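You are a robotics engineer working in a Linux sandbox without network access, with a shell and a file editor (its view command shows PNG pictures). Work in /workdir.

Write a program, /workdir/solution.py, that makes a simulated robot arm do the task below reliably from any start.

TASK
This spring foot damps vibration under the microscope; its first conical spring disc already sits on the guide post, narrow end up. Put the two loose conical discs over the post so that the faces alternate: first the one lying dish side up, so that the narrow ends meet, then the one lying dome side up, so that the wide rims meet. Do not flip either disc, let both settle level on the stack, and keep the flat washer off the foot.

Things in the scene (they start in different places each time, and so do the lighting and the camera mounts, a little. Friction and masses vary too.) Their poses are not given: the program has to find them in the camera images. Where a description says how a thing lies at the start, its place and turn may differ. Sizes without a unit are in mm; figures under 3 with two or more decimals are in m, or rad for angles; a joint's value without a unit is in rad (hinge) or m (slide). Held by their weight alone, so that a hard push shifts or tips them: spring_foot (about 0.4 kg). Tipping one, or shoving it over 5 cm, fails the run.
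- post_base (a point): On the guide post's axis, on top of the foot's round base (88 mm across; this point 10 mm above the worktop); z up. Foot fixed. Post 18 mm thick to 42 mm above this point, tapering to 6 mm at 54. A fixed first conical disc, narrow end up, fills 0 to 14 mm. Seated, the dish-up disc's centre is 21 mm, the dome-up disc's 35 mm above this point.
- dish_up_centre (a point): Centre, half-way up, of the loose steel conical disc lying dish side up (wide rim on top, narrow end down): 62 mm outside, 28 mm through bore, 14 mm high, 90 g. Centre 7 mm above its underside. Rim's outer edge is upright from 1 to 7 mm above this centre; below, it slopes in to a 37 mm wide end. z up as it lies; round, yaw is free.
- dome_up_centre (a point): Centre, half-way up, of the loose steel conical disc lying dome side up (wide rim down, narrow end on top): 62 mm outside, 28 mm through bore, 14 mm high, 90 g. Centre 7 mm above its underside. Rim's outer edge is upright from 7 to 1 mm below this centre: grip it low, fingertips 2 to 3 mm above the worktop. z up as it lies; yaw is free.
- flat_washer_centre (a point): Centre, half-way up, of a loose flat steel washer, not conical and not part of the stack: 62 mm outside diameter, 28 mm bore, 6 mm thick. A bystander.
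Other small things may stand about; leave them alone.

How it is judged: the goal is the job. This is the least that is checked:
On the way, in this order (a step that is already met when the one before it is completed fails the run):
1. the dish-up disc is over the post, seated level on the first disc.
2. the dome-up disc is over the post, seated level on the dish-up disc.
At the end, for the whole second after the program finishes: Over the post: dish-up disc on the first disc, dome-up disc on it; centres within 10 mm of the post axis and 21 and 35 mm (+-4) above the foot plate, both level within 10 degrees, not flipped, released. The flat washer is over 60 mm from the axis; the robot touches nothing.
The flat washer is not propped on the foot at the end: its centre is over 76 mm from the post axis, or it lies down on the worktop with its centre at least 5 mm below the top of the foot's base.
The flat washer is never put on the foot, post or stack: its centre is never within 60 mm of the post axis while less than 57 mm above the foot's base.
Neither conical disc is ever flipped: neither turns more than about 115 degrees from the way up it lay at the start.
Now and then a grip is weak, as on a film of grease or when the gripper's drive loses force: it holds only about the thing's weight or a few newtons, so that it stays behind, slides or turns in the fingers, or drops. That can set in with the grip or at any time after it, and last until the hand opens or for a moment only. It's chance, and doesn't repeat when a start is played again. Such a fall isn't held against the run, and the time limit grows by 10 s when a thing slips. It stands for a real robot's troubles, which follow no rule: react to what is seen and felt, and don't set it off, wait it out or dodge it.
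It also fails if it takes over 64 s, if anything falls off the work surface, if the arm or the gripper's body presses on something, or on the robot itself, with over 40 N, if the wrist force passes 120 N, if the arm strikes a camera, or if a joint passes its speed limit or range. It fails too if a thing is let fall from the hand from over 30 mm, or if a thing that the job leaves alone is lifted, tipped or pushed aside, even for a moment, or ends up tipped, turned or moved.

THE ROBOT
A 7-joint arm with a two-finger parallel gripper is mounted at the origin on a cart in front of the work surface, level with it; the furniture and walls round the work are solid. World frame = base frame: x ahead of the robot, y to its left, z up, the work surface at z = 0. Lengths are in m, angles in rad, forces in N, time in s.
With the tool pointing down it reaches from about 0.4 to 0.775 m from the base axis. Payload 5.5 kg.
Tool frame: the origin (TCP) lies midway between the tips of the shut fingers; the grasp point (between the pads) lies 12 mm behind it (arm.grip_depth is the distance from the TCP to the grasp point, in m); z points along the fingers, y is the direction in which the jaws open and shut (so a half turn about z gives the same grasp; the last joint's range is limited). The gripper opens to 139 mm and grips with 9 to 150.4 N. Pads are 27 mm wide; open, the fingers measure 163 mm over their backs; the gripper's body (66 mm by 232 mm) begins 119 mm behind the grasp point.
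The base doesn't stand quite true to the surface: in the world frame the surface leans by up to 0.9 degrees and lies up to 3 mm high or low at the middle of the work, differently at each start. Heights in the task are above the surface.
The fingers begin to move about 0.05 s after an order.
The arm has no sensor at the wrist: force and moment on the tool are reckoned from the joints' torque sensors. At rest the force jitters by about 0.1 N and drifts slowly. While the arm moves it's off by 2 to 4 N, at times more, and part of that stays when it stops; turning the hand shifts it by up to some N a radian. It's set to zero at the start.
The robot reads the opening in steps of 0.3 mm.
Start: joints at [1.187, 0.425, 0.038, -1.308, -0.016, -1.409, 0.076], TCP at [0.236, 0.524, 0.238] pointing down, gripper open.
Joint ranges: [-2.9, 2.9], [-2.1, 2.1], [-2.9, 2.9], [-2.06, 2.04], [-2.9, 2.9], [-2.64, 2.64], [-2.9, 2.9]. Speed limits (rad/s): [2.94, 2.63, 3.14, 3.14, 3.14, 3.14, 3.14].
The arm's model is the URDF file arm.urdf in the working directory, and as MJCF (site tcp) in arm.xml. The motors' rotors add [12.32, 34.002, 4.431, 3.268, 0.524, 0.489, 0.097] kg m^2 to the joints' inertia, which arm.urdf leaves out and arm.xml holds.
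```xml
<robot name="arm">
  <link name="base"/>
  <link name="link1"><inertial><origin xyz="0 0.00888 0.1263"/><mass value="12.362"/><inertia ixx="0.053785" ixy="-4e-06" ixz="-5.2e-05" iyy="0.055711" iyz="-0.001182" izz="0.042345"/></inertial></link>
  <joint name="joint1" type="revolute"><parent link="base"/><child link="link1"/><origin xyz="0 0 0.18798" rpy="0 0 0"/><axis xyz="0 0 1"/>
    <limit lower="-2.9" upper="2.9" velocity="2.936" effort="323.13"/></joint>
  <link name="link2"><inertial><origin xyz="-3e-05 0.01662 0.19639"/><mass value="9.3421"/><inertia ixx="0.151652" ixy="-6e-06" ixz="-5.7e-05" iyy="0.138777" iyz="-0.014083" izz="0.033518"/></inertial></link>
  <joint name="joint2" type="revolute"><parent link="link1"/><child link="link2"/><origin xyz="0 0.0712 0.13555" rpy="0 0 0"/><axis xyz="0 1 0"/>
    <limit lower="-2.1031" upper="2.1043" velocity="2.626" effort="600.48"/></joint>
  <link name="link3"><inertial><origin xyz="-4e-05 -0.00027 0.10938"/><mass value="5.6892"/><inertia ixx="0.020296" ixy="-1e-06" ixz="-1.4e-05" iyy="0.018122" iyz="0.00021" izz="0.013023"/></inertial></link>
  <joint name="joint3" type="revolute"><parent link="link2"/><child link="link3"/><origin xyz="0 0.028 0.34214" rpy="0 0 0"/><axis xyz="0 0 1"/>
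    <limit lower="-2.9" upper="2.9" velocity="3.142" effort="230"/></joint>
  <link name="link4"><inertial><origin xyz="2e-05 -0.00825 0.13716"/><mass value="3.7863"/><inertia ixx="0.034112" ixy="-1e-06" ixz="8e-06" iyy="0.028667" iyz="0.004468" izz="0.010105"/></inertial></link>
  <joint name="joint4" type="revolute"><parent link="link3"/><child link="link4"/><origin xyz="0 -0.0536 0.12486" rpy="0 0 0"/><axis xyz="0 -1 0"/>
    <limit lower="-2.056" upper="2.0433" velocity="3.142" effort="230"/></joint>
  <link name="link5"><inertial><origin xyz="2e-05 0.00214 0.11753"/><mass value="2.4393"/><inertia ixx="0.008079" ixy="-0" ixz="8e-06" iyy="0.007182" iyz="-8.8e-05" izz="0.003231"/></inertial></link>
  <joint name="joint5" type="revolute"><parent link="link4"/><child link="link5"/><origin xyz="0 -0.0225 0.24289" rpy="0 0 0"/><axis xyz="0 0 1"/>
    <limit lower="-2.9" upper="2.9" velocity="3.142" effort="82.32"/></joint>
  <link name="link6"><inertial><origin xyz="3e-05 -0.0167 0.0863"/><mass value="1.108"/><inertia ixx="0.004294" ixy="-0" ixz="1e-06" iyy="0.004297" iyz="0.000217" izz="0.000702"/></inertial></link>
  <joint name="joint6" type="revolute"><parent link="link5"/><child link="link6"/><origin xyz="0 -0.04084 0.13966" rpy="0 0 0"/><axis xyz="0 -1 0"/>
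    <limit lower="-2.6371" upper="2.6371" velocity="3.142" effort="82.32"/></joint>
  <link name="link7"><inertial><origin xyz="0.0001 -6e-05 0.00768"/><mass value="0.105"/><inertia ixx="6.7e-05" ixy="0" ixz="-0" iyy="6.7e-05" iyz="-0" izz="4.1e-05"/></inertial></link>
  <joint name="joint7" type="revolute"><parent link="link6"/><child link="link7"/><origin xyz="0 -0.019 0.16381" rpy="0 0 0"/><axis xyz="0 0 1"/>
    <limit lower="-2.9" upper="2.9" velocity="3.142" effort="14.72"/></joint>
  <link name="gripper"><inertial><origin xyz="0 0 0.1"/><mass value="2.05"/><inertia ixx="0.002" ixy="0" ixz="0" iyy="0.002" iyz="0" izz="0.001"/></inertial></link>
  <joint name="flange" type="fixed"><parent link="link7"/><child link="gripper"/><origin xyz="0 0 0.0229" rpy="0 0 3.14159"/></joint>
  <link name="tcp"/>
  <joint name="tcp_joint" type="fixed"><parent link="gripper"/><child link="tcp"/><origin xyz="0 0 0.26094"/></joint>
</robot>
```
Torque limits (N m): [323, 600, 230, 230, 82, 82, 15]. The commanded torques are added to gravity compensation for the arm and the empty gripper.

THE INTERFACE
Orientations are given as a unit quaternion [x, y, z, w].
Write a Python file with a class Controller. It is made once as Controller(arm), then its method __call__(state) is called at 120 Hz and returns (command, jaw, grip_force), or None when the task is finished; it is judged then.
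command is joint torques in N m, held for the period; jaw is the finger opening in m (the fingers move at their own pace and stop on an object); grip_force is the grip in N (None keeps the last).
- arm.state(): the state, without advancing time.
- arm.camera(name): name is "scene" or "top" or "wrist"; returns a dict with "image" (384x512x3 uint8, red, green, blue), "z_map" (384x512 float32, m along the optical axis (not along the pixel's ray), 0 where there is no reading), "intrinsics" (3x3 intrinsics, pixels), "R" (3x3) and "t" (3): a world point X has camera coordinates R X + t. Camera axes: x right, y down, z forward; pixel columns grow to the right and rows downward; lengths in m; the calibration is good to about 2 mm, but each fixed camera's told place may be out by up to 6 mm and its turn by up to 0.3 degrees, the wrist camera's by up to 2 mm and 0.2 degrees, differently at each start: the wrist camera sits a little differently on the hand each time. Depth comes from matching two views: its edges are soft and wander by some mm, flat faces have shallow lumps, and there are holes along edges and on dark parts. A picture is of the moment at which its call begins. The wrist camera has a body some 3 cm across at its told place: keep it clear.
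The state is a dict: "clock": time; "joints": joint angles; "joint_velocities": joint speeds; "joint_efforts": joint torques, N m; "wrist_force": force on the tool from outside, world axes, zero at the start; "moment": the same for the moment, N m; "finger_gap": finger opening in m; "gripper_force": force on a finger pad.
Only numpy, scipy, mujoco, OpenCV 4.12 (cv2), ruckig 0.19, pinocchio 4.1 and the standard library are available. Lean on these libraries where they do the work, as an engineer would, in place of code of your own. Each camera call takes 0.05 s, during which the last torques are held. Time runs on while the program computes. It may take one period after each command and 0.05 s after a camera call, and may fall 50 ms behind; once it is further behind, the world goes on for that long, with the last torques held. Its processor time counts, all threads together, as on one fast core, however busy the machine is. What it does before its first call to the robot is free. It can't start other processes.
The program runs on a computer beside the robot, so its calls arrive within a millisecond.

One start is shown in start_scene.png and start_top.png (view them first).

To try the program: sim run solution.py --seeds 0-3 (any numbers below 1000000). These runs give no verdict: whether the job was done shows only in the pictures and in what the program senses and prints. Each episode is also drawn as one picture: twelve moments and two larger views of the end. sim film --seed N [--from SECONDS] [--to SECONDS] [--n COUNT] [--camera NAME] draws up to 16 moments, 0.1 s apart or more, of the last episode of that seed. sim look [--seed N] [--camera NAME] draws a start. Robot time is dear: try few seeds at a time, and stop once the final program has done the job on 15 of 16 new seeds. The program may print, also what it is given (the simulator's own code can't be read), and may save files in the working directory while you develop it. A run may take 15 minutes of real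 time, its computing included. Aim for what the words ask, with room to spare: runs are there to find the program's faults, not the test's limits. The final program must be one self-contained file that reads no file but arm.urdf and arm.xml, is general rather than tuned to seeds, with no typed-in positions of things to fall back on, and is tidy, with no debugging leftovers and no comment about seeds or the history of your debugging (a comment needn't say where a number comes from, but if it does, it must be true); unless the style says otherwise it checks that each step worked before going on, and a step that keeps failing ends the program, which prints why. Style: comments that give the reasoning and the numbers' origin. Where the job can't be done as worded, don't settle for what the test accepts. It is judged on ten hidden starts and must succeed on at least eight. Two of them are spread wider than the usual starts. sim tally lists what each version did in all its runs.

```bash
cd /workdir; ls -la; cat arm.xml; sim --help; nproc
```

View /workdir/start_scene.png

View /workdir/start_top.png

```text
total 596
drwxr-xr-x  3 agent agent   4096 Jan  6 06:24 .
drwxr-xr-x 23 root  root    4096 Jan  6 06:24 ..
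-rw-r--r--  1 agent agent   3478 Jan  1  1970 arm.urdf
-rw-r--r--  1 agent agent   2420 Jan  1  1970 arm.xml
drwxr-xr-x  2 agent agent   4096 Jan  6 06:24 pics
-rw-r--r--  1 agent agent 313902 Jan  1  1970 start_scene.png
-rw-r--r--  1 agent agent 271306 Jan  1  1970 start_top.png
<mujoco model="arm">
  <compiler angle="radian" eulerseq="XYZ"/>
  <worldbody>
    <body name="link1" pos="0 0 0.18798" euler="0 0 0">
      <joint name="joint1" axis="0 0 1" range="-2.9 2.9" armature="12.3"/>
      <inertial pos="0 0.00888 0.1263" mass="12.362" fullinertia="0.053785 0.055711 0.042345 -4e-06 -5.2e-05 -0.001182"/>
      <body name="link2" pos="0 0.0712 0.13555" euler="0 0 0">
        <joint name="joint2" axis="0 1 0" range="-2.1031 2.1043" armature="34"/>
        <inertial pos="-3e-05 0.01662 0.19639" mass="9.3421" fullinertia="0.151652 0.138777 0.033518 -6e-06 -5.7e-05 -0.014083"/>
        <body name="link3" pos="0 0.028 0.34214" euler="0 0 0">
          <joint name="joint3" axis="0 0 1" range="-2.9 2.9" armature="4.43"/>
          <inertial pos="-4e-05 -0.00027 0.10938" mass="5.6892" fullinertia="0.020296 0.018122 0.013023 -1e-06 -1.4e-05 0.00021"/>
          <body name="link4" pos="0 -0.0536 0.12486" euler="0 0 0">
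            <joint name="joint4" axis="0 -1 0" range="-2.056 2.0433" armature="3.27"/>
            <inertial pos="2e-05 -0.00825 0.13716" mass="3.7863" fullinertia="0.034112 0.028667 0.010105 -1e-06 8e-06 0.004468"/>
            <body name="link5" pos="0 -0.0225 0.24289" euler="0 0 0">
              <joint name="joint5" axis="0 0 1" range="-2.9 2.9" armature="0.524"/>
              <inertial pos="2e-05 0.00214 0.11753" mass="2.4393" fullinertia="0.008079 0.007182 0.003231 -0 8e-06 -8.8e-05"/>
              <body name="link6" pos="0 -0.04084 0.13966" euler="0 0 0">
                <joint name="joint6" axis="0 -1 0" range="-2.6371 2.6371" armature="0.489"/>
                <inertial pos="3e-05 -0.0167 0.0863" mass="1.108" fullinertia="0.004294 0.004297 0.000702 -0 1e-06 0.000217"/>
                <body name="link7" pos="0 -0.019 0.16381" euler="0 0 0">
                  <joint name="joint7" axis="0 0 1" range="-2.9 2.9" armature="0.0973"/>
                  <inertial pos="0.0001 -6e-05 0.00768" mass="0.105" fullinertia="6.7e-05 6.7e-05 4.1e-05 0 -0 -0"/>
                  <body name="gripper" pos="0 0 0.0229" euler="0 0 3.14159">
                    <inertial pos="0 0 0.100" mass="2.05" diaginertia="0.002 0.002 0.001"/>
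                    <site name="tcp" pos="0 0 0.26094"/>
                  </body>
                </body>
              </body>
            </body>
          </body>
        </body>
      </body>
    </body>
  </worldbody>
</mujoco>usage: sim [-h] {run,look,film,tally} ...

positional arguments:
  {run,look,film,tally}

options:
  -h, --help            show this help message and exit
4
```

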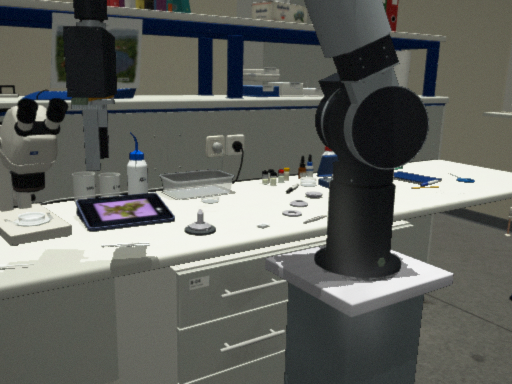

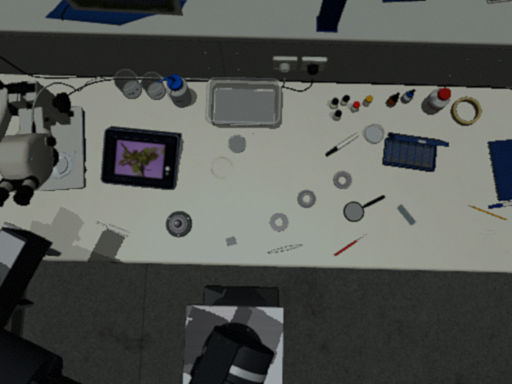

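```bash
cd /workdir; for c in run look film tally; do sim $c --help; done; ls pics
cat > probe0.py <<'E'
import numpy as np, pickle, time
class Controller:
    def __init__(s, arm):
        s.arm=arm; s.n=0
    def __call__(s, st):
        print(st, s.arm.grip_depth, [a for a in dir(s.arm) if not a.startswith('_')])
        d={n:s.arm.camera(n) for n in ('scene','top','wrist')}
        d['st']=st
        for n in ('scene','top','wrist'): print(n,{k:v for k,v in d[n].items() if k not in('image','z_map')})
        pickle.dump(d,open('/workdir/p0_%d.pkl'%(time.time()*1000%1e9),'wb'))
        return None
E
sim run probe0.py --seeds 0-1; ls . pics
```

```text
usage: sim run [-h] [--seeds SEEDS] [--film] program

positional arguments:
  program

options:
  -h, --help     show this help message and exit
  --seeds SEEDS
  --film
usage: sim look [-h] [--seed SEED] [--camera CAMERA]

options:
  -h, --help       show this help message and exit
  --seed SEED
  --camera CAMERA
usage: sim film [-h] [--seed SEED] [--from START] [--to STOP] [--n N]
                [--camera CAMERA]

options:
  -h, --help       show this help message and exit
  --seed SEED
  --from START
  --to STOP
  --n N
  --camera CAMERA
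usage: sim tally [-h] [program]

positional arguments:
  program

options:
  -h, --help  show this help message and exit
seed 0: ran (1.45 s)
  peaks (forces smoothed over 0.04 s; joint_speed as a share of its limit): {'wrist_N': 0.04, 'joint_speed': 0.0}
  printed:
    {'clock': 0.0, 'joints': array([ 1.18659878,  0.42539925,  0.03767655, -1.30897479, -0.01553762,
           -1.40880421,  0.07640519]), 'joint_velocities': array([-2.18156193e-03, -9.04243925e-04, -1.79808782e-03, -7.22264695e-05,
            1.02463153e-03,  3.34412712e-03,  3.30717409e-04]), 'joint_efforts': array([-1.10529641e-01, -6.22761303e+01, -3.21171301e+00,  2.56996088e+01,
           -1.86249175e+00, -6.50418478e-02,  7.71980500e-03]), 'wrist_force': array([0., 0., 0.]), 'moment': array([-0.00165366, -0.00106965, -0.00248737]), 'gripper_force': 0.0, 'finger_gap': 0.138684} 0.0115 ['MotionError', 'camera', 'grip_depth', 'state']
    scene {'intrinsics': array([[514.24400269,   0.        , 250.61047099],
           [  0.        , 514.24400269, 196.60242137],
           [  0.        ,   0.        ,   1.        ]]), 'R': array([[-0.5694458 , -0.82131883, -0.03415945],
           [-0.17600191,  0.16240825, -0.97090004],
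           [ 0.80296626, -0.54686282, -0.23703638]]), 't': array([0.21180796, 0.14081214, 1.19714606])}
    top {'intrinsics': array([[449.6704584 ,   0.        , 256.65990117],
           [  0.        , 449.6704584 , 189.61192292],
           [  0.        ,   0.        ,   1.        ]]), 'R': array([[ 0.00261061, -0.99997698, -0.00626326],
           [-0.9868394 , -0.00156354, -0.16169585],
           [ 0.16168233,  0.00660296, -0.98682077]]), 't': array([-0.06172953,  0.54130925,  1.42588491])}
    wrist {'intrinsics': array([[311.25088129,   0.        , 258.21472679],
           [  0.        , 311.25088129, 192.02951102],
           [  0.        ,   0.        ,   1.        ]]), 'R': array([[ 0.9115873 , -0.41110533,  0.00100157],
           [-0.40326711, -0.89372798,  0.19653483],
           [-0.07990138, -0.17956255, -0.98049633]]), 't': array([0.00714743, 0.53725093, 0.59632595])}
seed 1: ran (1.45 s)
  peaks (forces smoothed over 0.04 s; joint_speed as a share of its limit): {'wrist_N': 0.07, 'joint_speed': 0.0}
  printed:
    {'clock': 0.0, 'joints': array([ 1.18660949,  0.42539455,  0.03767619, -1.30898238, -0.01552895,
           -1.40880279,  0.07639859]), 'joint_velocities': array([-1.86477186e-03, -9.95107061e-05,  2.33696219e-03,  1.80253219e-03,
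            1.29603949e-03,  1.69737210e-03,  9.52543995e-04]), 'joint_efforts': array([-8.07344047e-01, -6.13827441e+01, -3.34355079e+00,  2.58540387e+01,
           -1.91787148e+00,  2.75925395e-02,  7.49749587e-03]), 'wrist_force': array([0., 0., 0.]), 'moment': array([ 0.00245456, -0.00561593,  0.00166153]), 'gripper_force': 0.0, 'finger_gap': 0.138684} 0.0115 ['MotionError', 'camera', 'grip_depth', 'state']
    scene {'intrinsics': array([[514.24400269,   0.        , 250.61047099],
           [  0.        , 514.24400269, 196.60242137],
           [  0.        ,   0.        ,   1.        ]]), 'R': array([[-0.55035906, -0.83492501,  0.00226516],
           [-0.20392409,  0.13178919, -0.97007555],
           [ 0.80964182, -0.53435179, -0.24279269]]), 't': array([0.25310618, 0.15142186, 1.19148495])}
    top {'intrinsics': array([[449.6704584 ,   0.        , 256.65990117],
           [  0.        , 449.6704584 , 189.61192292],
           [  0.        ,   0.        ,   1.        ]]), 'R': array([[-0.01909038, -0.99980974,  0.00400622],
           [-0.991611  ,  0.01842119, -0.12793861],
           [ 0.12784047, -0.006415  , -0.991774  ]]), 't': array([-0.06710376,  0.51078273,  1.4356838 ])}
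    wrist {'intrinsics': array([[311.25088129,   0.        , 258.21472679],
           [  0.        , 311.25088129, 192.02951102],
           [  0.        ,   0.        ,   1.        ]]), 'R': array([[ 0.91159133, -0.41109641,  0.0009926 ],
           [-0.40325636, -0.89373174,  0.19653976],
           [-0.07990968, -0.17956421, -0.98049535]]), 't': array([0.00715284, 0.53724363, 0.59633049])}
2 run
.:
arm.urdf
arm.xml
p0_216692228.pkl
p0_216692257.pkl
pics
probe0.py
start_scene.png
start_top.png

pics:
```

```bash
cd /workdir; for s in 1 2 3 4 5 6; do sim look --seed $s --camera top; done; ls pics; cat > v0.py <<'E'
import pickle,glob,numpy as np,cv2
rows=[]
for f in sorted(glob.glob('p0_*.pkl')):
    d=pickle.load(open(f,'rb'))
    r=[];r2=[]
    for n in('scene','top','wrist'):
        c=d[n];K=c['intrinsics'];z=c['z_map'];v,u=np.mgrid[:384,:512]
        P=np.stack([(u-K[0,2])/K[0,0]*z,(v-K[1,2])/K[1,1]*z,z],-1)
        W=(P-c['t'])@c['R']
        h=cv2.applyColorMap(np.clip((W[...,2]+.015)/.06*255,0,255).astype('u1'),cv2.COLORMAP_TURBO);h[z==0]=0
        r.append(c['image'][...,::-1]);r2.append(h)
        print(n,-c['R'].T@c['t'])
    rows+=[np.hstack(r),np.hstack(r2)]
cv2.imwrite('v.png',np.vstack(rows))
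E
python3 v0.py
```

View /workdir/v.png

```text
picture: /workdir/pics/look_1.png
picture: /workdir/pics/look_2.png
picture: /workdir/pics/look_3.png
picture: /workdir/pics/look_4.png
picture: /workdir/pics/look_5.png
picture: /workdir/pics/look_6.png
look_1.png
look_2.png
look_3.png
look_4.png
look_5.png
look_6.png
scene [-0.79449821  0.82804103  0.43560116]
top [ 0.32167824 -0.06729029  1.48949153]
wrist [0.25777902 0.59017181 0.47910244]
scene [-0.81587154  0.80576748  0.42771692]
top [ 0.30380605 -0.07029681  1.49423366]
wrist [0.25778739 0.59017234 0.47909973]
```

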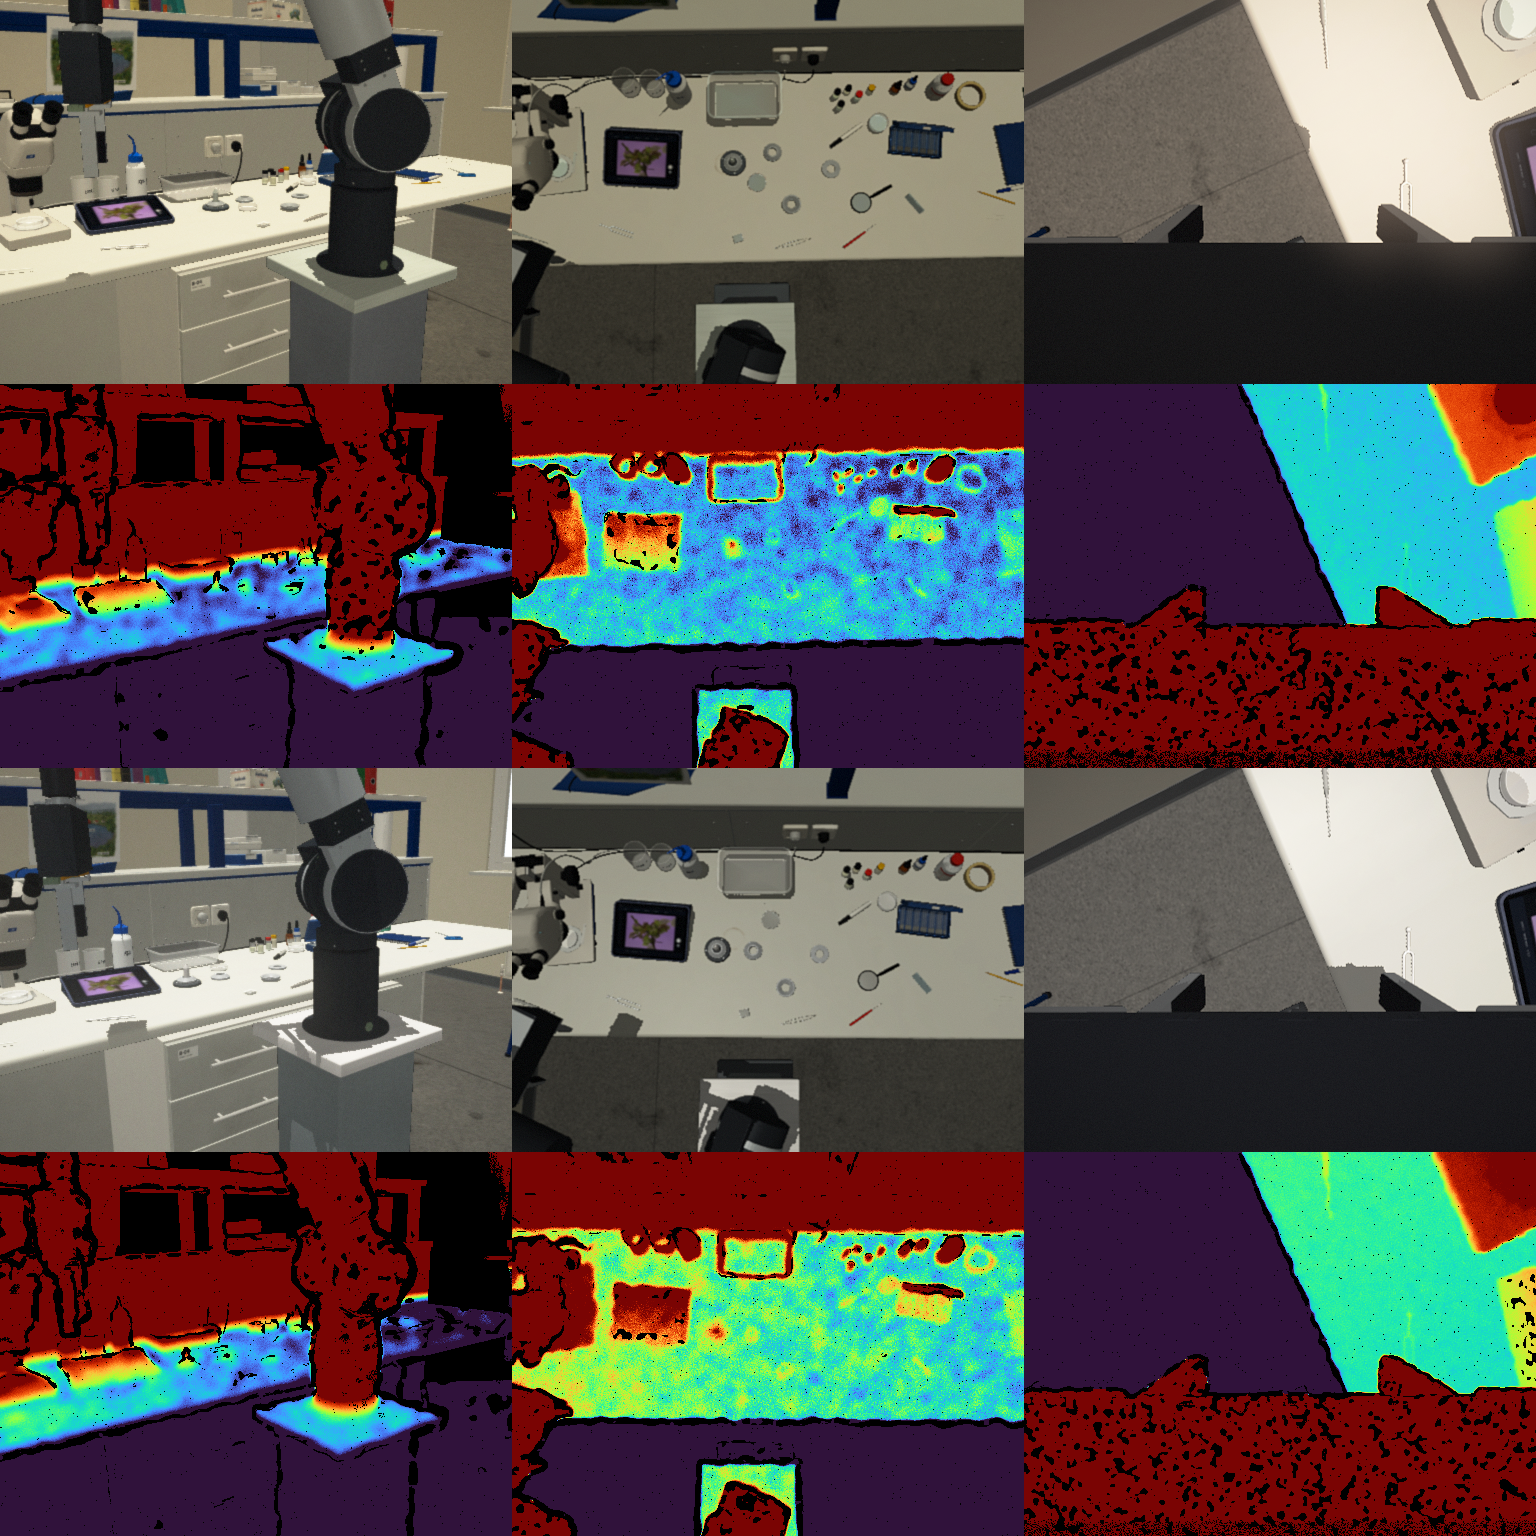

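```bash
cd /workdir; python3 -c "
import cv2,numpy as np
im=[cv2.imread(f'pics/look_{i}.png') for i in range(1,7)];print(im[0].shape)
im=[cv2.resize(i[60:280,130:400],None,fx=2.4,fy=2.4,interpolation=cv2.INTER_CUBIC) if i.shape[0]==384 else i for i in im]
cv2.imwrite('v.png',np.vstack([np.hstack(im[:3]),np.hstack(im[3:])]))
import pickle,glob,mujoco
m=mujoco.MjModel.from_xml_path('arm.xml');D=mujoco.MjData(m)
for f in glob.glob('p0*.pkl'):
  d=pickle.load(open(f,'rb'));D.qpos[:]=d['st']['joints'];mujoco.mj_forward(m,D)
  R=D.site_xmat[0].reshape(3,3);p=D.site_xpos[0];c=d['wrist']
  print(R,p);print(R.T@c['R'].T, R.T@(-c['R'].T@c['t']-p))
"
```

View /workdir/v.png

```text
(384, 512, 3)
[[ 4.11183505e-01  9.11552363e-01 -6.43895233e-04]
 [ 9.11551647e-01 -4.11183993e-01 -1.14828364e-03]
 [-1.31148008e-03 -1.14788467e-04 -9.99999133e-01]] [0.23620437 0.52381216 0.23787302]
[[ 8.46069813e-05 -9.80753746e-01 -1.95248769e-01]
 [ 9.99999373e-01 -1.35010796e-04  1.11150136e-03]
 [-1.11646981e-03 -1.95248741e-01  9.80753120e-01]] [ 0.06904895 -0.00763988 -0.2413166 ]
[[ 4.11169198e-01  9.11558811e-01 -6.52152768e-04]
 [ 9.11558098e-01 -4.11169697e-01 -1.14687329e-03]
 [-1.31358791e-03 -1.22916165e-04 -9.99999130e-01]] [0.2361943  0.52381316 0.23787236]
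[[ 7.87066396e-05 -9.80753174e-01 -1.95251644e-01]
 [ 9.99999375e-01 -1.40634396e-04  1.10951291e-03]
 [-1.11561741e-03 -1.95251609e-01  9.80752550e-01]] [ 0.06904786 -0.00763858 -0.24132004]
```

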